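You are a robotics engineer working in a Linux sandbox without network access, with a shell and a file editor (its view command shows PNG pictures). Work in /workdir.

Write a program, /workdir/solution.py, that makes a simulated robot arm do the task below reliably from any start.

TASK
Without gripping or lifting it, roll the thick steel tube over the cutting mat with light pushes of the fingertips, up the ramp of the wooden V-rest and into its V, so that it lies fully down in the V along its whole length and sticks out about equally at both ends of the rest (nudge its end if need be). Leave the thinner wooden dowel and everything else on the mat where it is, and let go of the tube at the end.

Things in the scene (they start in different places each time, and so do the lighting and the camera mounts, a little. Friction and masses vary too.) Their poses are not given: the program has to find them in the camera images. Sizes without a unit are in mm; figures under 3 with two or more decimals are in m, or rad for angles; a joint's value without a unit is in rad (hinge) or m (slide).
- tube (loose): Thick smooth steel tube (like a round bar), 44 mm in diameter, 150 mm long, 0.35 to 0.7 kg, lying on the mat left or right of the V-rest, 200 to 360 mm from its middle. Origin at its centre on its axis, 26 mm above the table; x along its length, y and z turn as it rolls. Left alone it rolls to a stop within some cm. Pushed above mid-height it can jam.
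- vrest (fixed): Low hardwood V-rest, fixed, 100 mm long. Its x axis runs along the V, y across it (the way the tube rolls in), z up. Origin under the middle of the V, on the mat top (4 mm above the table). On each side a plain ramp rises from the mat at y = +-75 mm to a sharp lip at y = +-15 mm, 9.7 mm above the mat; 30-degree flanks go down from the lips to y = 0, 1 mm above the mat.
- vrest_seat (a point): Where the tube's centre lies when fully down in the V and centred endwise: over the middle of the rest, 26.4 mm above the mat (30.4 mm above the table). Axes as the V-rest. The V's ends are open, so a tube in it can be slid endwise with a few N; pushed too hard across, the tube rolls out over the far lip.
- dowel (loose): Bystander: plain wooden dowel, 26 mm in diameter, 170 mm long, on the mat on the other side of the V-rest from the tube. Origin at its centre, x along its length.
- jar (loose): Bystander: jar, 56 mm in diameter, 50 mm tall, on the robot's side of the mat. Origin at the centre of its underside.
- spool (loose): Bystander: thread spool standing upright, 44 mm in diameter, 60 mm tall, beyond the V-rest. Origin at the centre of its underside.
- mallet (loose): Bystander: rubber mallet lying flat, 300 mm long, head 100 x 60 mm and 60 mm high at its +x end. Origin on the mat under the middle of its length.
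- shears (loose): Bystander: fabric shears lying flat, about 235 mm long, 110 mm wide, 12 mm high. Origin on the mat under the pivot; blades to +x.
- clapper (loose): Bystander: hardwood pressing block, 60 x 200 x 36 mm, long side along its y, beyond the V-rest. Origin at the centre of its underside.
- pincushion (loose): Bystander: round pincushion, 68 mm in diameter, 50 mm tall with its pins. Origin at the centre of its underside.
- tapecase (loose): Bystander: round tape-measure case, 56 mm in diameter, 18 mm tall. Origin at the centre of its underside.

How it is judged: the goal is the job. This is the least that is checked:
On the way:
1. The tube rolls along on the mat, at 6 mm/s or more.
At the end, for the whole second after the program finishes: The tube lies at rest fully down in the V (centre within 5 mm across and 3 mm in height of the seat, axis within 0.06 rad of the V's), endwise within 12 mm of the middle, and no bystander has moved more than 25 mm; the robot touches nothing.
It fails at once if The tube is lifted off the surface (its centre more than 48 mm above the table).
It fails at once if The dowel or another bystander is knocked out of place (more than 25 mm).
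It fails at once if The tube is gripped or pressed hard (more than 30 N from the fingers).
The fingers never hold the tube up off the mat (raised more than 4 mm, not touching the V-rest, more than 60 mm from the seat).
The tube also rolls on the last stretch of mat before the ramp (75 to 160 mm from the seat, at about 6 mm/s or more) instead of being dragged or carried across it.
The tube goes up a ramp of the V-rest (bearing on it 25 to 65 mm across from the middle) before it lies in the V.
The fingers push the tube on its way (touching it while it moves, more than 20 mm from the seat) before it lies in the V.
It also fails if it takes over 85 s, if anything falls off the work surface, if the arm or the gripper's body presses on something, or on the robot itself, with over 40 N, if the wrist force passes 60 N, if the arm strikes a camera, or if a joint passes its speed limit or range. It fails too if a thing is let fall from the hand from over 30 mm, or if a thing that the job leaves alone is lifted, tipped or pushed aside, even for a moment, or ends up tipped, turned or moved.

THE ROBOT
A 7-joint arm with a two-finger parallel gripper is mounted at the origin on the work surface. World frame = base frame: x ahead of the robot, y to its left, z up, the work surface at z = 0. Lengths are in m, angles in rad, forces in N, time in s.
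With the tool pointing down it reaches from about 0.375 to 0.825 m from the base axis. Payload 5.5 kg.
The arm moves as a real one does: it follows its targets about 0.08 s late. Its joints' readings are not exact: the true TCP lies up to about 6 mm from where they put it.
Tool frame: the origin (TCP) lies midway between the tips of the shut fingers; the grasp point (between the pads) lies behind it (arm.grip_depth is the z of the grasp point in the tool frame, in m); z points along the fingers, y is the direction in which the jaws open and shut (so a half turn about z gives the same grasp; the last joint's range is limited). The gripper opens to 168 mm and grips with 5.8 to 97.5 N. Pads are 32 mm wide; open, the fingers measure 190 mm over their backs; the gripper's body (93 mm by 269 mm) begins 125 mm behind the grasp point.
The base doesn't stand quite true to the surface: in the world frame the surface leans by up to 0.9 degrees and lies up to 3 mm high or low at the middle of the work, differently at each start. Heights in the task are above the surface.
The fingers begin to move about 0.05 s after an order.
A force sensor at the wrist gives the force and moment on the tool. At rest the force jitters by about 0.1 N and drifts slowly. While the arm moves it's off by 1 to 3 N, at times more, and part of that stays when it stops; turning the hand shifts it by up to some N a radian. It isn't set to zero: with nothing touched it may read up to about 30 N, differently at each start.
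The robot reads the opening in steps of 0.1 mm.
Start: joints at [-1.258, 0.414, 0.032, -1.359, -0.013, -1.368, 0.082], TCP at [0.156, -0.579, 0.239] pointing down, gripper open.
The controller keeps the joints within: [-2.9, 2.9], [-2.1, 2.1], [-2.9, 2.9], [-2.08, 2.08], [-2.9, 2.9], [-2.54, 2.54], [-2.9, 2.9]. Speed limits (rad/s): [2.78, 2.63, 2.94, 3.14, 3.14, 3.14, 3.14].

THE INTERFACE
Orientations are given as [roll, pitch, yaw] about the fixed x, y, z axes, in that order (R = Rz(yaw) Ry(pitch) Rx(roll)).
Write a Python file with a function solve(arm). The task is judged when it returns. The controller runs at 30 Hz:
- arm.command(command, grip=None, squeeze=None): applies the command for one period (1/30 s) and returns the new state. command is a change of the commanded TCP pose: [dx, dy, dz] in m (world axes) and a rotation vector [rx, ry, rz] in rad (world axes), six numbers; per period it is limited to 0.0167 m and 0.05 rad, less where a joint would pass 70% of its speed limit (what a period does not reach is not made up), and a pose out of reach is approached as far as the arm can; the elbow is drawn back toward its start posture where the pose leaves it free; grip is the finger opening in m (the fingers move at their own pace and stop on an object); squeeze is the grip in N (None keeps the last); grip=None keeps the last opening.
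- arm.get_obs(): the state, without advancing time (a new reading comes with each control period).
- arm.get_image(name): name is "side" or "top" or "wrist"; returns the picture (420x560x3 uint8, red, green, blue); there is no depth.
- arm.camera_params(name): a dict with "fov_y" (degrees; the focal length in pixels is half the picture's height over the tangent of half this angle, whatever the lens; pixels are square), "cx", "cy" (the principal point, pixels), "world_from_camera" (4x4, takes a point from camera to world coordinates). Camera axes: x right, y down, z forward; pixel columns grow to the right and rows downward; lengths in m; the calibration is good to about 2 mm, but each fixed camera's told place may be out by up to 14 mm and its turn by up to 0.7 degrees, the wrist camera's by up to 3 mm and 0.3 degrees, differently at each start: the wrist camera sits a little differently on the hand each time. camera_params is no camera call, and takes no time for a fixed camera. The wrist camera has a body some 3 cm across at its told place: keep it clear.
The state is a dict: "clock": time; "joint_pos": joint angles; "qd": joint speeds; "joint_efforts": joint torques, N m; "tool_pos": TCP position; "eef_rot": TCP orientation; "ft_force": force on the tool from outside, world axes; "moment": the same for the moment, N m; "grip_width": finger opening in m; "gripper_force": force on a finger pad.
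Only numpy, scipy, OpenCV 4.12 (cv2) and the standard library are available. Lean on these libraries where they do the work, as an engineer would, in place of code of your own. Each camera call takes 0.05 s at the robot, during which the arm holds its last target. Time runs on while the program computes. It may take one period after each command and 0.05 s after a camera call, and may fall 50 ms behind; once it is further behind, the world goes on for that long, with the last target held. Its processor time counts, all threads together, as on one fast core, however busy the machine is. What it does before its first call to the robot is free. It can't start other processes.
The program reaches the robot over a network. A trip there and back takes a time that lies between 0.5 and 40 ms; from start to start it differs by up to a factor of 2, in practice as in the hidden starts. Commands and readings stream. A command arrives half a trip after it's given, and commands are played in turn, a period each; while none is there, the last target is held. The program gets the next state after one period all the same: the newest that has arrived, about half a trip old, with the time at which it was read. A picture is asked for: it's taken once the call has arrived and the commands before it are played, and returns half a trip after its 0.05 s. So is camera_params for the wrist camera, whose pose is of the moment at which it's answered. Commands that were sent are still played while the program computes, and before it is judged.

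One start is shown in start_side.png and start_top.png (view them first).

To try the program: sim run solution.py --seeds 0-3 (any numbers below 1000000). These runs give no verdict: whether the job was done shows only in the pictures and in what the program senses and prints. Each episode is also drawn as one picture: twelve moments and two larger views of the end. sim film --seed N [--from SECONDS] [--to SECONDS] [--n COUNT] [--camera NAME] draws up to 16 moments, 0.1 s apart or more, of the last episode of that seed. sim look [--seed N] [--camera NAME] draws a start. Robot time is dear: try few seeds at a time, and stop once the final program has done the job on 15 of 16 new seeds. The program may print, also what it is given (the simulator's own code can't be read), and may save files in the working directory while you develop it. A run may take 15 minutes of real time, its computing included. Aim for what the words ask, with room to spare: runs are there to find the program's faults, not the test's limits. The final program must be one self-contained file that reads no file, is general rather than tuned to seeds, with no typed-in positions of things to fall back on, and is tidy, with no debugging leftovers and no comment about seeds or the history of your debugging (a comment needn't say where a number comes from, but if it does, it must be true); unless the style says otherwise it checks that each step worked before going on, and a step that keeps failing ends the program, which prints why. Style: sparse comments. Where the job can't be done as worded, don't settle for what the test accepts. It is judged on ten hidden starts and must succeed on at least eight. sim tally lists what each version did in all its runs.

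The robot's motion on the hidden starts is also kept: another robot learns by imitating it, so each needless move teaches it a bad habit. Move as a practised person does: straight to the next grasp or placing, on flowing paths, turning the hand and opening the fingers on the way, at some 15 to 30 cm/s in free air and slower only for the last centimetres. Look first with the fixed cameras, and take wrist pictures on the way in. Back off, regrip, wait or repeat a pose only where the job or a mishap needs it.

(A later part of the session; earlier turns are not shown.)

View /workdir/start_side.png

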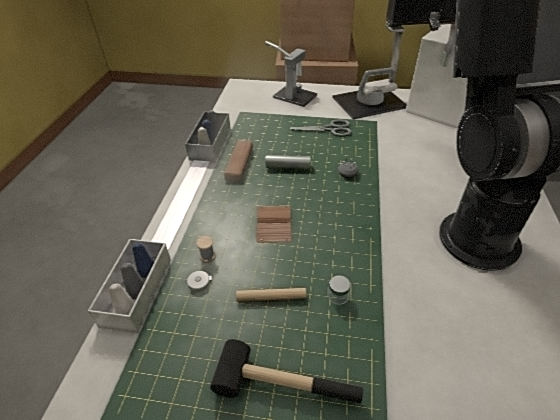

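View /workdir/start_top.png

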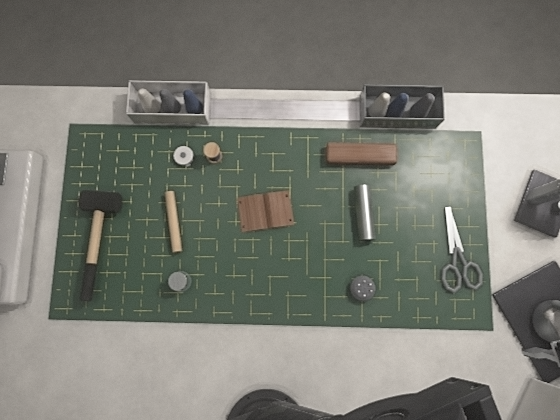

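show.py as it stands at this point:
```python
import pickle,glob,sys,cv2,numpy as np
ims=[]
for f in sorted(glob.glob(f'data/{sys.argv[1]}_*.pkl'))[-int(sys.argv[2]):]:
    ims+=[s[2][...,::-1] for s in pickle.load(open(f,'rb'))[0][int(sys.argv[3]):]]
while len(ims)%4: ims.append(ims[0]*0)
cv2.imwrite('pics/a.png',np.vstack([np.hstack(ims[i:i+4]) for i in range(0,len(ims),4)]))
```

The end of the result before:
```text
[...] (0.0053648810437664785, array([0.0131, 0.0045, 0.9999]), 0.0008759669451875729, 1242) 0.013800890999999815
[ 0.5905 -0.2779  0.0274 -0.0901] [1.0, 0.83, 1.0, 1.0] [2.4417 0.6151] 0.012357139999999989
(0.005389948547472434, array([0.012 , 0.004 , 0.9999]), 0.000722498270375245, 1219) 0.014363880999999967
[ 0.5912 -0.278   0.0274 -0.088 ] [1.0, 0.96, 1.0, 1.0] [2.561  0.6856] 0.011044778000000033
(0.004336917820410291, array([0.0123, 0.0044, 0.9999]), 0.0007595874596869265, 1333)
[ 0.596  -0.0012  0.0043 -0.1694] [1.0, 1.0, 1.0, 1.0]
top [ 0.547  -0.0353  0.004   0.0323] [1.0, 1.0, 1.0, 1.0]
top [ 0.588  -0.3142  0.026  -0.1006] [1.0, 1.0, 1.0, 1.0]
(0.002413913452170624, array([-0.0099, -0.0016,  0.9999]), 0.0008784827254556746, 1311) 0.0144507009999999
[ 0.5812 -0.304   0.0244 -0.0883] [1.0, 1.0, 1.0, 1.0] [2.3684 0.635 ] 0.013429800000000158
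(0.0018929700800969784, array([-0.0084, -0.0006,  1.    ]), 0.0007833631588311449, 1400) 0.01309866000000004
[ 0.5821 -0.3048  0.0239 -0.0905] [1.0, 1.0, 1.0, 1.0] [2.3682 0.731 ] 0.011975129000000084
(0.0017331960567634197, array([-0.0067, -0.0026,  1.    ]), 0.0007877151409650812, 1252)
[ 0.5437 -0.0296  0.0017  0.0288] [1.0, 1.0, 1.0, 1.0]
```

```bash
cd /workdir; cat > e2_.py <<'E'
def solve(arm):
    np.set_printoptions(precision=4,suppress=True,legacy='1.25',linewidth=200)
    h=Hand(arm); R=Rec(arm,h)
    r,u=survey(R.snap('top'))
    sg=np.sign(r[1]-u[1])
    hd=u[3]+sg*np.pi/2; f=np.array([np.cos(hd),np.sin(hd),0])
    p=u[:3]-f*.06
    h.move([p[0],p[1],.08,hd,.3],3.,grip=.11); h.wait(8); v=R.snap('wrist')
    z,n,_,_=mat_height(v,u,MAT); u[2]=z+RADIUS; u0=u.copy()
    u,q=fit_outline(v,tube_outline,u,[0,1,3],[20,10,7,7],CLEAR_ROWS); print(u,q)
    zf=lambda p: z-n[:2]@(p[:2]-u0[:2])/n[2]
    def look():
        nonlocal u
        v=R.snap('wrist'); u[2]=zf(u)+RADIUS
        u,q=fit_outline(v,tube_outline,u,[0,1,3],[20,10,7,7],CLEAR_ROWS)
        rel=(u[:3]-h.state['tool_pos'])@axes(h.pose[3])
        print('  tube',u,min(q),'rel',rel,'dyaw %.3f'%(u[3]+sg*np.pi/2-h.pose[3]),'F',((h.state['ft_force']-f0)@axes(h.pose[3])).round(1))
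    for tilt,clear in ((.3,.005),(0.,.008),(0,.026)):
        print('tilt',tilt,clear)
        hd=u[3]+sg*np.pi/2; f=np.array([np.cos(hd),np.sin(hd),0])
        p=u[:3]-f*.056; p[2]=zf(p)+clear+.016*np.sin(tilt)
        h.move([*p,hd+.15,tilt],1.); h.wait(6); f0=h.state['ft_force']; look()
        for k in range(3):
            for i in range(18):
                p=h.pose[:3]+f*.045*DT; p[2]=zf(p)+clear+.016*np.sin(tilt)
                h.step(np.r_[p,h.pose[3:]])
                if np.linalg.norm(h.state['ft_force']-f0)>18: print('force'); R.save('e2'); return
            u[:3]+=f*.025; look()
        h.wait(20); look()
        if abs(u[1]-r[1])<.13: break
    R.save('e2')
E
cat vis.py mot.py e2_.py > e2.py; sim run e2.py --seeds 1,4 || sim run e2.py --seeds 1-1
```

```text
seed 1: ran (17.63 s, 0.12 s of it while the program computed)
  peaks (forces smoothed over 0.04 s; joint_speed as a share of its limit): {'wrist_N': 1.67, 'joint_speed': 0.38}
  printed:
    [ 0.5688 -0.3103  0.0258 -0.027 ] [1.0, 1.0, 1.0, 1.0]
    tilt 0.3 0.005
      tube [ 0.5691 -0.3092  0.0258 -0.0195] 0.83 rel [ 0.0576 -0.0097  0.0122] dyaw -0.142 F [0. 0. 0.]
      tube [ 0.5687 -0.2933  0.0257  0.0059] 0.79 rel [ 0.0503 -0.0066  0.0113] dyaw -0.117 F [-0.  -0.1 -0.3]
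      tube [ 0.5691 -0.2668  0.0257  0.0061] 0.83 rel [ 0.0497 -0.0064  0.0114] dyaw -0.117 F [0.3 0.3 0. ]
      tube [ 0.5693 -0.2402  0.0256  0.0069] 0.79 rel [ 0.0495 -0.0058  0.0114] dyaw -0.116 F [ 0.3  1.1 -0.4]
      tube [ 0.5694 -0.2267  0.0256  0.0029] 0.83 rel [ 0.059  -0.0064  0.011 ] dyaw -0.120 F [-0.1  0.  -0.2]
    tilt 0.0 0.008
      tube [ 0.569  -0.2297  0.0256 -0.0034] 0.79 rel [ 0.0512 -0.007   0.0133] dyaw -0.156 F [0. 0. 0.]
      tube [ 0.5687 -0.21    0.0255  0.0264] 0.79 rel [ 0.05   -0.0067  0.0133] dyaw -0.127 F [ 0.3 -0.6  0.5]
      tube [ 0.5679 -0.1846  0.0255  0.0493] 0.79 rel [ 0.0483 -0.0058  0.0133] dyaw -0.104 F [ 0.3 -0.5  0.5]
      tube [ 0.5664 -0.1584  0.0254  0.0746] 0.75 rel [ 0.0477 -0.0042  0.0134] dyaw -0.078 F [0.3 0.2 0.4]
      tube [ 0.5663 -0.1534  0.0255  0.0711] 0.83 rel [ 0.0485 -0.0047  0.0126] dyaw -0.082 F [ 0.3 -0.4  0.3]
    tilt 0 0.026
      tube [ 0.566  -0.1527  0.0254  0.0677] 0.92 rel [ 0.0565 -0.008  -0.0048] dyaw -0.153 F [0. 0. 0.]
      tube [ 0.5644 -0.1345  0.0254  0.0861] 0.79 rel [ 0.052  -0.0073 -0.0049] dyaw -0.135 F [0.1 0.1 0.7]
      tube [ 0.5625 -0.1077  0.0254  0.0859] 0.75 rel [ 0.052  -0.0072 -0.0047] dyaw -0.135 F [-0.5 -0.3  0. ]
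      tube [ 0.5607 -0.0804  0.0254  0.0855] 0.83 rel [ 0.0523 -0.0074 -0.0046] dyaw -0.136 F [-0.8 -0.2  0.8]
      tube [ 0.5605 -0.0699  0.0254  0.081 ] 0.75 rel [ 0.0586 -0.01   -0.0049] dyaw -0.140 F [-0.2  0.5  0.1]
seed 4: ran (13.38 s, 0.12 s of it while the program computed)
  peaks (forces smoothed over 0.04 s; joint_speed as a share of its limit): {'wrist_N': 1.56, 'joint_speed': 0.37}
  printed:
    [ 0.5907 -0.2781  0.0275 -0.0927] [1.0, 1.0, 1.0, 1.0]
    tilt 0.3 0.005
      tube [ 0.5905 -0.2774  0.0274 -0.0939] 0.75 rel [ 0.0574 -0.0089  0.012 ] dyaw -0.151 F [0. 0. 0.]
      tube [ 0.5908 -0.2614  0.0273 -0.0543] 0.83 rel [ 0.0501 -0.0057  0.0112] dyaw -0.112 F [-0.1 -0.2 -0.9]
      tube [ 0.5921 -0.2364  0.0272 -0.0443] 0.88 rel [ 0.0481 -0.0046  0.0113] dyaw -0.102 F [ 0.7 -0.2 -0.4]
      tube [ 0.593  -0.2102  0.0271 -0.0304] 0.79 rel [ 0.0475 -0.003   0.0114] dyaw -0.088 F [ 0.6 -0.1  0. ]
      tube [ 0.5931 -0.1995  0.0271 -0.0287] 0.71 rel [ 0.0545 -0.0023  0.0107] dyaw -0.086 F [ 0.2 -0.  -0.3]
    tilt 0.0 0.008
      tube [ 0.5927 -0.2033  0.027  -0.0249] 1.0 rel [ 0.0505 -0.0072  0.0128] dyaw -0.146 F [0. 0. 0.]
      tube [ 0.5926 -0.1835  0.0269  0.0356] 0.79 rel [ 0.0493 -0.0064  0.0134] dyaw -0.086 F [0.1 0.1 0.7]
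      tube [ 0.5917 -0.1584  0.0268  0.0571] 0.71 rel [ 0.0475 -0.0045  0.0132] dyaw -0.064 F [ 0.6  0.  -0.1]
      tube [ 0.59   -0.132   0.0267  0.0947] 0.54 rel [ 0.0471 -0.002   0.0133] dyaw -0.027 F [0.  0.1 0.5]
      tube [ 0.59   -0.1269  0.0268  0.0889] 0.75 rel [ 0.0481 -0.0026  0.0127] dyaw -0.032 F [0.3 0.1 0.7]
seed 1 drawn, picture: /workdir/pics/film_28_1.png
seed 4 drawn, picture: /workdir/pics/film_28_4.png
2 run
```

```bash
cd /workdir; python3 - <<'E'
s=open('e2_.py').read()
a=s.index("    for tilt,clear in")
s=s[:a].replace("grip=.11","grip=.12").replace("hd,.3],3.","hd,.1],3.")+'''    for j,(tilt,vel) in enumerate(TR):
        clear=.007; lead=.22*(-1)**j
        hd=u[3]+sg*np.pi/2; f=np.array([np.cos(hd),np.sin(hd),0])
        p=u[:3]-f*(.058-min(tilt,0)*.012); p[2]=zf(p)+clear+.016*abs(np.sin(tilt))
        h.move([*p,hd+lead,tilt],.8); h.wait(6); f0=h.state['ft_force']; ua=u.copy(); F=[]
        for i in range(int(.05/vel/DT)):
            p=h.pose[:3]+f*vel*DT; p[2]=zf(p)+clear+.016*abs(np.sin(tilt))
            h.step(np.r_[p,h.pose[3:]]); F.append((h.state['ft_force']-f0)@axes(hd))
            if np.linalg.norm(F[-1])>15: print('force'); break
        h.wait(12); u[:3]+=f*.045; look()
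        d=np.linalg.norm((u-ua)[:2]); F=np.array(F)
        print('tilt',tilt,'v',vel,'dist %.3f turn %.3f'%(d,(u[3]-ua[3])*np.sign(lead)),'Fx',F[::len(F)//8,0].round(1),'Fz',F[::len(F)//8,2].round(1))
        if abs(u[1]-r[1])<.135: break
    R.save('e2')
TR=[(0,.04),(0,.015),(-.15,.04),(-.3,.04),(-.45,.04)]
'''
open('e3_.py','w').write(s)
E
cat vis.py mot.py e3_.py > e3.py; sim run e3.py --seeds 1,4,8
```

```text
seed 1: ran (20.75 s, 0.13 s of it while the program computed)
  peaks (forces smoothed over 0.04 s; joint_speed as a share of its limit): {'wrist_N': 5.99, 'joint_speed': 0.32}
  printed:
    [ 0.5687 -0.3107  0.0257 -0.009 ] [0.92, 0.96, 1.0, 1.0]
      tube [ 0.57   -0.2619  0.0255 -0.0037] 0.92 rel [ 0.0558 -0.0147  0.0134] dyaw -0.215 F [0.5 0.2 0.3]
    tilt 0 v 0.04 dist 0.049 turn 0.005 Fx [ 0.4 -0.3 -1.7 -0.6 -0.3 -0.5 -1.5 -0.2 -0.2 -0.2] Fz [-0.3  0.1  0.7  0.5  0.3 -0.5  0.1  0.4 -0.4 -0.5]
      tube [ 0.5689 -0.2183  0.0253 -0.0178] 0.83 rel [0.0503 0.0124 0.0142] dyaw 0.206 F [ 0.2 -0.3 -0.1]
    tilt 0 v 0.015 dist 0.044 turn 0.014 Fx [-0.  -0.6 -0.7 -0.1 -0.5 -0.5 -0.2 -0.1 -0.1] Fz [ 0.1  0.3  0.3 -0.3 -0.2 -0.   0.5  0.6 -0.5]
      tube [ 0.568  -0.1711  0.0252  0.0155] 0.83 rel [ 0.0569 -0.012   0.0116] dyaw -0.187 F [-0.6 -0.2 -0.6]
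    tilt -0.15 v 0.04 dist 0.047 turn 0.033 Fx [-0.1 -1.  -0.1 -1.2 -1.  -0.4 -1.7  0.2 -0.  -1.1] Fz [ 0.2 -0.6  0.3  1.1  0.4 -0.2  0.8  0.5 -0.  -0.4]
      tube [ 0.5674 -0.1249  0.0251  0.0036] 0.83 rel [0.0552 0.013  0.0096] dyaw 0.208 F [ 0.1 -0.  -0.3]
    tilt -0.3 v 0.04 dist 0.046 turn 0.012 Fx [-0.4 -1.  -0.3 -2.2 -0.2 -0.2  0.5 -1.4 -1.   0.7] Fz [ 0.1  0.  -0.7  1.1 -0.2 -0.4 -1.4  0.2  0.4  0.1]
      tube [ 0.5654 -0.0919  0.0249  0.246 ] 0.83 rel [ 0.0465 -0.0087  0.0076] dyaw 0.022 F [-0.6 -0.3  0.2]
    tilt -0.45 v 0.04 dist 0.033 turn 0.242 Fx [ 0.5 -0.8  0.  -1.8 -1.8 -2.  -1.6 -1.7 -2.2 -3.8] Fz [-0.3  0.5 -0.   2.7  3.2  2.7  3.1  2.4  4.1  5.1]
seed 4: ran (17.98 s, 0.12 s of it while the program computed)
  peaks (forces smoothed over 0.04 s; joint_speed as a share of its limit): {'wrist_N': 1.63, 'joint_speed': 0.31}
  printed:
    [ 0.5903 -0.2798  0.0266 -0.0842] [1.0, 1.0, 1.0, 1.0]
      tube [ 0.5938 -0.2313  0.0263 -0.0525] 1.0 rel [ 0.0561 -0.0134  0.0135] dyaw -0.188 F [-0.4 -0.4  0.4]
    tilt 0 v 0.04 dist 0.049 turn 0.032 Fx [-0.4 -1.4 -0.2 -1.   0.1 -0.9 -1.4 -1.  -1.2 -1.1] Fz [ 0.2  0.6  1.8  0.3  0.3  0.8  0.4 -0.3  1.1  1.4]
      tube [ 0.5956 -0.1852  0.0262 -0.0729] 0.67 rel [0.0529 0.0124 0.0142] dyaw 0.200 F [-0.2  0.5 -0.3]
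    tilt 0 v 0.015 dist 0.046 turn 0.020 Fx [-0.2 -0.7 -1.1 -0.5 -0.4 -0.6 -0.7 -0.6 -0.8] Fz [-0.2 -0.  -0.2 -0.4 -0.1  0.2  0.1 -0.2 -0.5]
      tube [ 0.5966 -0.1357  0.026  -0.038 ] 0.46 rel [ 0.0595 -0.0116  0.0117] dyaw -0.185 F [-0.7 -0.1 -0.5]
    tilt -0.15 v 0.04 dist 0.049 turn 0.035 Fx [-0.2 -1.  -1.6 -0.2  0.  -0.5 -0.6 -0.6 -0.  -0. ] Fz [-0.4  0.4  0.5  0.1 -0.3  0.4  0.5 -0.6  0.1 -0.3]
      tube [ 0.5983 -0.0899  0.0259 -0.0323] 0.29 rel [0.055  0.0128 0.0095] dyaw 0.226 F [-0.9  0.3  0.1]
    tilt -0.3 v 0.04 dist 0.046 turn -0.006 Fx [-0.2 -0.4 -1.8 -1.7 -0.1 -0.2 -1.2 -1.1 -1.1 -0.7] Fz [ 0.1 -0.6  0.9  0.1  0.2  0.   0.4  0.8 -0.4  0.6]
seed 8: ran (12.56 s, 0.12 s of it while the program computed)
  peaks (forces smoothed over 0.04 s; joint_speed as a share of its limit): {'wrist_N': 1.86, 'joint_speed': 0.52}
  printed:
    [ 0.592   0.2685  0.0261 -0.0581] [0.96, 1.0, 1.0, 1.0]
      tube [ 0.5903  0.2169  0.0264 -0.0481] 0.83 rel [ 0.0536 -0.0094  0.0139] dyaw -0.210 F [-0.2 -0.3 -1. ]
    tilt 0 v 0.04 dist 0.052 turn 0.010 Fx [ 0.1 -0.9 -2.   0.3  0.2 -0.2 -0.1 -0.7 -0.3 -0.9] Fz [-0.7 -0.9  0.3 -0.9 -1.  -0.9 -0.7 -0.7 -1.7 -0.8]
      tube [ 0.5876  0.1673  0.0266 -0.0293] 0.71 rel [0.0529 0.0126 0.0142] dyaw 0.239 F [-0.4  0.2  0.3]
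    tilt 0 v 0.015 dist 0.050 turn -0.019 Fx [-0.1 -1.7  0.2 -0.5 -0.5 -0.6 -0.5 -0.7 -1. ] Fz [0.1 1.3 0.7 0.9 0.6 0.5 0.9 0.5 0.6]
seed 1 drawn, picture: /workdir/pics/film_31_1.png
seed 4 drawn, picture: /workdir/pics/film_31_4.png
seed 8 drawn, picture: /workdir/pics/film_31_8.png
3 run
```

```bash
cd /workdir; cat > solution.py <<'E'
"""Roll the steel tube up the ramp into the V-rest, then centre it endwise.

Object poses are [x, y, z, yaw]; hand poses are [x, y, z, heading, lean], where the
heading is the way the wrist camera faces and a positive lean puts the fingertips ahead.
"""
import cv2
import numpy as np
from scipy.interpolate import BSpline
from scipy.optimize import least_squares
from scipy.spatial.transform import Rotation

DT = 1 / 30
UP = np.array([0, 0, 1.0])

MAT_TOP, GRID = 0.004, 0.05
RADIUS, LENGTH = 0.022, 0.150
REST_LENGTH, FOOT, LIP, LIP_HEIGHT, SEAT_HEIGHT = 0.100, 0.075, 0.015, 0.0097, 0.0264

HALF_PAD = 0.016
PUSH_OPENING, FULL_OPENING = 0.09, 0.168
LEAN = 0.3  # meets the tube below mid-height, where it cannot jam
CLEARANCE = 0.006
TIP_HEIGHT = CLEARANCE + HALF_PAD * np.sin(LEAN)
CONTACT = (RADIUS + HALF_PAD - (RADIUS - TIP_HEIGHT) * np.sin(LEAN)) / np.cos(LEAN)
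HOVER = 0.075
WRIST_ROWS = 265  # the gripper hides the wrist picture below this row

FAST, ROLL, CLIMB, TOUCH = 0.28, 0.08, 0.045, 0.03
ACCELERATION = 0.6
FORCE_LIMIT = 14.0
CENTRED = 0.005


class Failure(Exception):
    pass


def axes(yaw):
    return Rotation.from_euler("z", yaw).as_matrix()


def rest_profile(across):
    return np.interp(abs(across), [0, LIP, FOOT], [0.001, LIP_HEIGHT, 0])


class View:
    def __init__(self, arm, name):
        rgb = arm.get_image(name).astype(np.float32)
        params = arm.camera_params(name)
        self.light = rgb.mean(axis=2)
        tint = cv2.GaussianBlur(rgb / (self.light[..., None] + 60), (3, 3), 0.7)
        self.green = tint @ np.float32([-0.55, 1, -0.45])
        self.red = tint @ np.float32([1, -1, 0])
        self.colourful = np.maximum(self.green, self.red)
        self.limits = [rgb.shape[1] - 1, WRIST_ROWS if name == "wrist" else rgb.shape[0] - 1]
        self.focal = rgb.shape[0] / 2 / np.tan(np.radians(params["fov_y"]) / 2)
        self.centre = np.array([params["cx"], params["cy"]])
        pose = np.array(params["world_from_camera"])
        self.rot, self.pos = pose[:3, :3], pose[:3, 3]

    def project(self, points):
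        p = (points - self.pos) @ self.rot
        return self.centre + self.focal * p[..., :2] / p[..., 2:]

    def find_box(self, channel, size, guess, span, cell):
        """Best match to a rectangle that is high in `channel`, within `span` of a guessed pose."""
        half = int((max(size) / 2 + 0.025) / cell)
        xs, ys = (guess[i] + cell * np.arange(-int(span[i] / cell) - half, int(span[i] / cell) + half + 1)
                  for i in (0, 1))
        grid = np.stack(np.broadcast_arrays(xs[:, None], ys, guess[2]), axis=-1)
        plan = cv2.remap(channel, self.project(grid).astype(np.float32), None, cv2.INTER_LINEAR)
        gx, gy = np.mgrid[-half:half + 1, -half:half + 1] * cell
        matches = []
        for yaw in guess[3] + np.arange(-span[2], span[2] + 0.01, 0.05):
            out = np.maximum(abs(gx * np.cos(yaw) + gy * np.sin(yaw)) - size[0] / 2,
                             abs(gy * np.cos(yaw) - gx * np.sin(yaw)) - size[1] / 2)
            inside, rim = np.clip(-out / cell, 0, 1), np.clip(out / cell, 0, 1) * (out < 0.016)
            template = np.float32(inside / inside.sum() - rim / rim.sum())
            _, score, _, (j, i) = cv2.minMaxLoc(cv2.matchTemplate(plan, template, cv2.TM_CCORR))
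            matches.append((score, xs[i + half], ys[j + half], guess[2], yaw))
        return np.array(max(matches)[1:])

    def fit_outline(self, channel, level, outline, pose, reaches):
        """Fit two pairs of opposite edges to where `channel` rises outwards; None if they are not there."""
        def place(points, x, y, yaw):
            return self.project(points @ axes(yaw).T + [x, y, pose[2]])

        pose = np.array(pose)
        for reach in reaches:
            sides = outline((self.pos - pose[:3]) @ axes(pose[3]))
            side = np.repeat(range(4), [len(s) for s in sides])
            points = np.vstack(sides)
            pixels = place(points, *pose[[0, 1, 3]])
            normals = np.vstack([np.gradient(pixels[side == i], axis=0) for i in range(4)])[:, ::-1] * [1, -1]
            outward = np.sign(np.sum(normals * (pixels - pixels.mean(axis=0)), axis=1))
            normals *= (outward / np.linalg.norm(normals, axis=1))[:, None]

            steps = np.arange(-reach, reach + 0.1, 0.25)
            probes = np.float32(pixels[:, None] + steps[:, None] * normals[:, None])
            rise = cv2.remap(channel, probes, None, cv2.INTER_LINEAR)
            rise -= rise[:, :4].mean(axis=1, keepdims=True)
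            contrast = rise.max(axis=1)
            edges = pixels + normals * steps[np.argmax(rise > level * contrast[:, None], axis=1), None]
            seen = (contrast > 0.02) & np.all((probes > 0) & (probes < self.limits), axis=(1, 2))

            def misses(v):
                # Each pair of edges may look inset: the steel mirrors its surroundings at the rim.
                return seen * (np.sum((place(points, *v[:3]) - edges) * normals, axis=1) - v[3 + side // 2])

            fit = least_squares(misses, [*pose[[0, 1, 3]], 0, 0], loss="soft_l1", f_scale=0.5,
                                x_scale=[1, 1, 15, 1000, 1000], max_nfev=12)
            pose[[0, 1, 3]] = fit.x[:3]
        agree = np.bincount(side, seen & (abs(fit.fun) < 2)) / np.bincount(side)
        self.dbg = (place(points, *fit.x[:3]), edges, seen, abs(fit.fun) < 2, agree.round(2), fit.x[3:].round(1)) #DBG
        return pose if agree.min() > 0.25 and agree.mean() > 0.55 else None

    def find_tube(self, guess, span, cell=0.002, reaches=(9, 7)):
        grey = np.clip(1 - self.colourful / 0.07, 0, 1)
        pose = self.find_box(grey, (LENGTH, 0.8 * 2 * RADIUS), guess, span, cell)
        return self.fit_outline(self.colourful, 0.35, tube_outline, pose, reaches)

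    def find_rest(self, guess, span, cell=0.002, reaches=(9, 6)):
        wood = np.clip(self.red / 0.07, 0, 1)
        pose = self.find_box(wood, (REST_LENGTH, 2 * FOOT), guess, span, cell)
        return self.fit_outline(-self.red, 0.5, rest_outline, pose, reaches)

    def find_mat(self):
        """The mat's plane as (dz/dx, dz/dy, z at the origin), from its printed grid; None if unclear."""
        ridge = cv2.morphologyEx(self.light, cv2.MORPH_TOPHAT, np.ones((7, 7)))
        on_mat = cv2.erode(cv2.medianBlur(np.uint8(self.green > 0.04), 9), np.ones((7, 7)))
        rows, cols = np.nonzero(((ridge > 0.18 * self.light) & (on_mat > 0))[:WRIST_ROWS])
        if len(rows) < 300:
            return None
        pixels = np.c_[cols, rows][::1 + len(rows) // 1200]
        rays = np.c_[(pixels - self.centre) / self.focal, np.ones(len(pixels))] @ self.rot.T

        def on_plane(drop, turn=(0, 0, 0)):
            d = rays @ Rotation.from_rotvec(turn).as_matrix()
            return -drop * d[:, :2] / d[:, 2:]

        def misses(v):
            return abs((on_plane(v[2], v[3:]) - v[:2] + GRID / 2) % GRID - GRID / 2).min(axis=1)

        drops = self.pos[2] - MAT_TOP + np.arange(-0.016, 0.017, 0.004)
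        waves = np.array([np.exp(2j * np.pi * on_plane(d) / GRID).mean(axis=0) for d in drops])
        best = abs(waves).sum(axis=1).argmax()
        start = [*np.angle(waves[best]) * GRID / (2 * np.pi), drops[best], 0, 0, 0]
        fit = least_squares(misses, start, loss="cauchy", f_scale=0.001, x_scale=[1, 1, 1, 3, 3, 3], max_nfev=25)
        if np.median(fit.fun) > 0.0015:
            return None
        normal = Rotation.from_rotvec(fit.x[3:]).apply(UP)
        return np.r_[-normal[:2], normal @ self.pos - fit.x[2]] / normal[2]


def tube_outline(eye):
    facing = np.arctan2(eye[2], eye[1])
    spread = np.arccos(RADIUS / np.hypot(eye[1], eye[2]))
    sides = [(np.linspace(-0.46, 0.46, 24) * LENGTH, np.full(24, facing + s * 0.68 * spread)) for s in (-1, 1)]
    for s in (-1, 1):
        face_shows = s * eye[0] > LENGTH / 2
        sides.append((np.full(12, s * LENGTH / 2), facing + np.pi * face_shows + np.linspace(-0.45, 0.45, 12) * spread))
    return [np.c_[x, RADIUS * np.cos(a), RADIUS * np.sin(a)] for x, a in sides]


def rest_outline(eye):
    along, across = np.linspace(-0.45, 0.45, 16) * REST_LENGTH, np.linspace(-0.93, 0.93, 24) * FOOT
    sides = [np.c_[along, np.full(16, s * FOOT), np.zeros(16)] for s in (-1, 1)]
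    for s in (-1, 1):
        face_hidden = s * eye[0] < REST_LENGTH / 2
        sides.append(np.c_[np.full(24, s * REST_LENGTH / 2), across, face_hidden * rest_profile(across)])
    return sides


class Hand:
    def __init__(self, arm):
        self.arm = arm
        self.state = arm.get_obs()
        _, pitch, yaw = self.state["eef_rot"]
        self.pose = np.r_[self.state["tool_pos"], yaw, -pitch]
        self.speed = 0.0

    def step(self, pose, grip=None):
        old, new = (Rotation.from_euler("xyz", [np.pi, -p[4], p[3]]) for p in (self.pose, pose))
        self.state = self.arm.command(np.r_[pose[:3] - self.pose[:3], (new * old.inv()).as_rotvec()], grip=grip)
        self.pose = pose

    def glide(self, corners, grip=None, stop=True, guarded=False):
        """Follow a smooth path shaped by (x, y, z, heading, lean, speed) corners; False if blocked."""
        corners = np.array([[*self.pose, corners[0][5]], *corners])
        degree = min(2, len(corners) - 1)
        knots = np.r_[[0] * degree, np.linspace(0, 1, len(corners) - degree + 1), [1] * degree]
        path = BSpline(knots, corners, degree)(np.linspace(0, 1, 200))
        lengths = np.maximum(np.linalg.norm(np.diff(path[:, :3], axis=0), axis=1),
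                             0.22 * np.linalg.norm(np.diff(path[:, 3:5], axis=0), axis=1)) + 1e-9
        s = np.r_[0, np.cumsum(lengths)]
        limits = np.r_[self.speed, path[1:-1, 5], 0 if stop else path[-1, 5]]
        speeds = np.sqrt((limits ** 2 + 2 * ACCELERATION * abs(s[:, None] - s)).min(axis=1))
        times = np.r_[0, np.cumsum(2 * lengths / (speeds[1:] + speeds[:-1]))]
        self.speed = speeds[-1]
        unloaded = np.array(self.state["ft_force"])
        for t in np.linspace(0, times[-1], max(2, round(times[-1] / DT) + 1))[1:]:
            self.step(np.array([np.interp(t, times, c) for c in path.T[:5]]), grip)
            if guarded and np.linalg.norm(self.state["ft_force"] - unloaded) > FORCE_LIMIT:
                self.speed = 0.0
                return False
        return True


class Job:
    def __init__(self, arm):
        self.arm = arm
        self.hand = Hand(arm)
        self.mat = np.array([0, 0, MAT_TOP])
        self.rest = self.tube = None
        self.side = 1  # +1 when rolling along the rest's +y

    def above_mat(self, point, height):
        return np.r_[point[:2], self.mat @ [point[0], point[1], 1] + height]

    def corner(self, point, height, yaw, speed, lean=LEAN):
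        return [*self.above_mat(point, height), yaw + self.side * np.pi / 2, lean, speed]

    def forward(self, yaw):
        return self.side * axes(yaw)[:, 1]

    def offsets(self):
        """The tube's place along and across the V, and its skew."""
        along, across, _ = (self.tube[:3] - self.rest[:3]) @ axes(self.rest[3])
        return along, across, self.tube[3] - self.rest[3]

    def crossing(self, across):
        """Where the tube's centre, rolling straight on, comes `across` from the V's middle."""
        _, now, skew = self.offsets()
        return self.tube[:3] + axes(self.tube[3])[:, 1] * (across - now) / np.cos(skew)

    def survey(self):
        for _ in range(3):
            view = View(self.arm, "top")
            self.rest = view.find_rest([0.6, 0, MAT_TOP, 0], (0.15, 0.2, 0.4), 0.004, (4, 4))
            if self.rest is not None:
                self.tube = view.find_tube([*self.rest[:2], MAT_TOP + RADIUS, 0], (0.14, 0.38, 0.4), 0.004, (4, 4))
                if self.tube is not None:
                    return
        raise Failure("the top camera does not show the V-rest and the tube")

    def look(self, span, rest=False):
        """Update the mat, the tube and optionally the rest from a wrist picture."""
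        for _ in range(3):
            view = View(self.arm, "wrist")
            mat = view.find_mat()
            if mat is None:
                continue
            self.mat = mat
            if rest:
                found = view.find_rest([*self.above_mat(self.rest, 0), self.rest[3]], (0.02, 0.02, 0))
                print('   rest', found, view.dbg[4:]); DBG(view) #DBG
                if found is None:
                    continue
                self.rest = found
            height = SEAT_HEIGHT if abs(self.offsets()[1]) < FOOT else RADIUS
            found = view.find_tube([*self.above_mat(self.tube, height), self.tube[3]], span)
            print('   t=%.1f tube' % self.hand.state['clock'], found, view.dbg[4:], 'mat', mat); DBG(view) #DBG
            if found is not None:
                self.tube = found
                print('   offsets', np.array(self.offsets())) #DBG
                return
        raise Failure("the wrist camera does not show the mat, the tube or the rest where expected")

    def approach(self):
        self.side = -np.sign(self.offsets()[1])
        yaw = self.tube[3]
        behind = self.tube[:3] - self.forward(yaw) * (CONTACT + 0.02)
        way = behind - self.hand.pose[:3]
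        self.hand.glide([self.corner(behind - 0.1 * way, HOVER + 0.07, yaw, FAST),
                         self.corner(behind, HOVER, yaw, FAST)], grip=PUSH_OPENING)
        before = self.tube
        self.look((0.04, 0.04, 0.05))
        self.rest[:2] += self.tube[:2] - before[:2]  # the top camera's error is common to both

    def roll_to_ramp(self):
        yaw = self.tube[3]
        ahead = self.forward(yaw)
        touch = self.tube[:3] - ahead * CONTACT
        target = self.crossing(-self.side * (FOOT + 0.03))
        corners = [self.corner(touch - 0.014 * ahead, 0.035, yaw, 0.15),
                   self.corner(touch - 0.014 * ahead, TIP_HEIGHT, yaw, 0.06),
                   self.corner(touch - 0.003 * ahead, TIP_HEIGHT, yaw, TOUCH),
                   self.corner(touch + 0.005 * ahead, TIP_HEIGHT, yaw, TOUCH)]
        distance = (target - self.tube[:3]) @ ahead
        corners += [self.corner(touch + share * distance * ahead, TIP_HEIGHT, yaw, speed)
                    for share, speed in ((0.2, ROLL), (0.75, ROLL), (1, CLIMB))]
        free = self.hand.glide(corners, stop=False, guarded=True)
        self.tube[:3] = self.hand.pose[:3] + ahead * CONTACT
        return free

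    def roll_into_v(self):
        yaw = self.rest[3]
        ahead, axis = self.forward(yaw), axes(yaw)[:, 0]
        entry = self.crossing(-self.side * 0.05)
        seat = self.rest[:3] + axis * ((entry - self.rest[:3]) @ axis)
        rise = rest_profile
        corners = [self.corner(self.crossing(-self.side * FOOT) - ahead * CONTACT, TIP_HEIGHT, yaw, CLIMB)]
        corners += [self.corner(seat - ahead * (short + CONTACT), TIP_HEIGHT + lift, yaw, speed)
                    for short, lift, speed in ((0.05, rise(0.05), CLIMB), (0.02, rise(0.02), TOUCH), (0.006, rise(0.02), TOUCH))]
        free = self.hand.glide(corners, guarded=True)
        self.tube = np.r_[self.hand.pose[:3] + ahead * CONTACT, yaw]
        return free

    def withdraw(self, away):
        here, turn = self.hand.pose[:3] + away, self.hand.pose[3:]
        self.hand.glide([[*here + 0.005 * UP, *turn, 0.1], [*self.above_mat(here, HOVER), *turn, FAST]])

    def nudge(self):
        """Lower the wide-open hand around the tube's ends and slide it with one pad."""
        yaw, axis = self.rest[3], axes(self.rest[3])[:, 0]
        along = self.offsets()[0]
        start = self.rest[:3] + axis * along
        slack = np.sign(along) * axis * (FULL_OPENING - LENGTH) / 2
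        low = LIP_HEIGHT + CLEARANCE
        self.hand.glide([self.corner(start, HOVER, yaw, 0.2, 0), self.corner(start, 0.055, yaw, 0.1, 0)], grip=FULL_OPENING, stop=False)
        print('   width', self.hand.state['grip_width']) #DBG
        self.hand.glide([self.corner(start, low + 0.01, yaw, 0.1, 0),
                         self.corner(start, low, yaw, 0.05, 0),
                         self.corner(start - 0.8 * slack, low, yaw, TOUCH, 0),
                         self.corner((start + self.rest[:3]) / 2 - slack, low, yaw, ROLL, 0),
                         self.corner(self.rest[:3] - slack, low, yaw, TOUCH, 0)], guarded=True)
        self.tube[:3] = self.hand.pose[:3] + slack
        self.withdraw(slack)

    def run(self):
        self.survey()
        print('survey', self.rest, self.tube, np.array(self.offsets())) #DBG
        self.approach()
        if self.roll_to_ramp():
            self.look((0.02, 0.03, 0.15), rest=True)
            print('free', self.roll_into_v())
        self.withdraw(-0.008 * self.forward(self.rest[3]))
        self.look((0.03, 0.04, 0.3), rest=True)
        along, across, skew = self.offsets()
        if abs(along) > CENTRED and abs(across) < 0.01:
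            self.nudge()
            self.look((0.03, 0.02, 0.1), rest=True)


def solve(arm):
    try:
        Job(arm).run()
    except Failure as failure:
        print("Stopped:", failure)
E
cat > dbg_tail.py <<'E'

import pickle,time as _t
np.set_printoptions(precision=4,suppress=True,legacy='1.25',linewidth=200)
_shots=[];_log=[];_dbg=[]
def DBG(v): _dbg.append((len(_shots)-1,v.dbg))
class _A:
    def __init__(s,a): s.a=a
    def get_obs(s): return s.a.get_obs()
    def command(s,c,**k):
        o=s.a.command(c,**k); _log.append((np.array(c),o)); return o
    def get_image(s,n):
        s.im=s.a.get_image(n); return s.im
    def camera_params(s,n):
        p=s.a.camera_params(n); _shots.append((n,len(_log),s.im,p)); return p
_solve=solve
def solve(arm):
    try: _solve(_A(arm))
    finally:
        tag='%d'%(_t.time_ns()%10**11); print('tag',tag)
        pickle.dump((_shots,_log,_dbg),open(f'/workdir/data/r_{tag}.pkl','wb'))
E
cat > showr.py <<'E'
import pickle,glob,sys,os,cv2,numpy as np
rows=[]
for f in sorted(glob.glob('data/r_*.pkl'),key=os.path.getmtime)[-int(sys.argv[1]):]:
    shots,log,dbg=pickle.load(open(f,'rb')); ims=[]
    for k,s in enumerate(shots):
        if s[0]!='wrist': continue
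        im=cv2.resize(s[2][:280,160:460,::-1],None,fx=1.6,fy=1.6,interpolation=cv2.INTER_CUBIC)
        for kk,d in dbg:
            if kk==k:
                for a,b,ss,g in zip(*d[:4]):
                    cv2.circle(im,tuple(((a-[160,0]+.5)*1.6).astype(int)),1,(255,0,0),-1)
                    if ss and not g: cv2.circle(im,tuple(((b-[160,0]+.5)*1.6).astype(int)),1,(0,0,255),-1)
        cv2.putText(im,f[7:-4],(5,20),0,.6,(255,255,255),2); ims.append(im)
    ims=(ims+[ims[0]*0]*4)[:4]; rows.append(np.hstack(ims))
cv2.imwrite('pics/a.png',np.vstack(rows))
E
cat solution.py dbg_tail.py > dev.py; sim run dev.py --seeds 0,3,5,8; python3 showr.py 4
```

View /workdir/pics/a.png

```text
seed 0: ran (11.4 s, 0.12 s of it while the program computed)
  peaks (forces smoothed over 0.04 s; joint_speed as a share of its limit): {'wrist_N': 2.27, 'joint_speed': 0.34}
  printed:
    survey [ 0.5876 -0.022   0.004  -0.1989] [ 0.5808 -0.2551  0.026   0.0393] [ 0.0394 -0.2298  0.2382]
       t=3.0 tube [ 0.5691 -0.258   0.0251  0.042 ] (array([1., 1., 1., 1.]), array([2.4, 0.2])) mat [-0.012   0.003   0.0108]
       offsets [ 0.0285 -0.2349  0.2409]
       rest None (array([1.  , 0.25, 0.92, 1.  ]), array([ 0. , -0.7]))
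       rest [ 0.5778 -0.0272  0.0061 -0.1922] (array([0.81, 0.38, 0.92, 1.  ]), array([ 0. , -0.7]))
       t=6.1 tube [ 0.5647 -0.1274  0.0274  0.0507] (array([0.75, 0.83, 1.  , 0.92]), array([2.3, 0.6])) mat [-0.0085  0.0072  0.0111]
       offsets [ 0.0063 -0.1009  0.2429]
    free True
       rest None (array([0.  , 1.  , 0.79, 0.75]), array([ 2. , -0.5]))
       rest [ 0.5772 -0.0265  0.0061 -0.1926] (array([1.  , 1.  , 0.79, 0.79]), array([-0.4, -0.5]))
       t=9.8 tube [ 0.5774 -0.0279  0.0325 -0.1989] (array([1.  , 0.46, 1.  , 1.  ]), array([0.6, 0.5])) mat [-0.0083  0.0072  0.011 ]
       offsets [ 0.0005 -0.0013 -0.0064]
    tag 34683646077
seed 3: ran (11.82 s)
  peaks (forces smoothed over 0.04 s; joint_speed as a share of its limit): {'wrist_N': 3.07, 'joint_speed': 0.34}
  printed:
    survey [ 0.5471 -0.0351  0.004   0.0346] [ 0.5875 -0.3157  0.026  -0.1069] [ 0.0307 -0.2818 -0.1414]
       t=2.8 tube [ 0.5793 -0.3072  0.0222 -0.0896] (array([1., 1., 1., 1.]), array([ 0.9, -0.3])) mat [ 0.0037 -0.0014 -0.0024]
       offsets [ 0.0228 -0.273  -0.1242]
       rest [ 0.5437 -0.0249  0.0024  0.0325] (array([0.88, 0.38, 1.  , 1.  ]), array([-0.2, -0.4]))
       t=6.7 tube [ 0.5976 -0.1279  0.0245 -0.0941] (array([0.96, 0.71, 0.92, 1.  ]), array([ 2.3, -0. ])) mat [ 0.0085  0.0032 -0.0021]
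       offsets [ 0.0505 -0.1047 -0.1266]
    free True
       rest None (array([0.  , 1.  , 0.96, 0.75]), array([-1.6, -0.7]))
       rest None (array([0.  , 1.  , 0.96, 0.71]), array([-1.6, -0.7]))
       rest None (array([0.  , 1.  , 0.96, 0.71]), array([-1.6, -0.6]))
    Stopped: the wrist camera does not show the mat, the tube or the rest where expected
    tag 35133553459
seed 5: ran (9.03 s, 0.05 s of it while the program computed)
  peaks (forces smoothed over 0.04 s; joint_speed as a share of its limit): {'wrist_N': 2.22, 'joint_speed': 0.62}
  printed:
    survey [ 0.5866  0.0305  0.004  -0.1053] [ 0.5456  0.2719  0.026  -0.1457] [-0.0662  0.2357 -0.0403]
       t=4.1 tube [ 0.5413  0.2663  0.0282 -0.135 ] (array([1.  , 0.79, 1.  , 1.  ]), array([ 0.9, -0.4])) mat [-0.0025  0.0071  0.0057]
       offsets [-0.0699  0.2297 -0.0297]
       rest None (array([0., 1., 1., 1.]), array([ 1.6, -0.5]))
       rest None (array([0.25, 0.88, 1.  , 1.  ]), array([-0.2, -0.5]))
       rest [ 0.5841  0.0231  0.0042 -0.0935] (array([0.31, 1.  , 1.  , 1.  ]), array([ 0.6, -0.5]))
       t=7.3 tube None (array([0.88, 0.92, 1.  , 0.17]), array([3. , 1.3])) mat [-0.0025  0.0077  0.0055]
    Stopped: the wrist camera does not show the mat, the tube or the rest where expected
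    tag 31459211181
seed 8: ran (8.9 s, 0.05 s of it while the program computed)
  peaks (forces smoothed over 0.04 s; joint_speed as a share of its limit): {'wrist_N': 2.22, 'joint_speed': 0.44}
  printed:
    survey [0.5622 0.0411 0.004  0.115 ] [ 0.5968  0.2673  0.026  -0.0434] [ 0.0604  0.2207 -0.1584]
       t=4.2 tube [ 0.5929  0.2677  0.0256 -0.0575] (array([1., 1., 1., 1.]), array([1.7, 0.2])) mat [-0.0081 -0.0085  0.0108]
       offsets [ 0.0565  0.2216 -0.1725]
       rest None (array([0.  , 1.  , 0.92, 1.  ]), array([ 0.5, -0.7]))
       rest None (array([0.19, 1.  , 0.96, 1.  ]), array([-0.1, -0.7]))
       rest None (array([0.19, 0.94, 0.96, 0.96]), array([ 0.1, -0.7]))
    Stopped: the wrist camera does not show the mat, the tube or the rest where expected
    tag 32513302225
seed 0 drawn, picture: /workdir/pics/film_35_0.png
seed 3 drawn, picture: /workdir/pics/film_35_3.png
seed 5 drawn, picture: /workdir/pics/film_35_5.png
seed 8 drawn, picture: /workdir/pics/film_35_8.png
4 run
```

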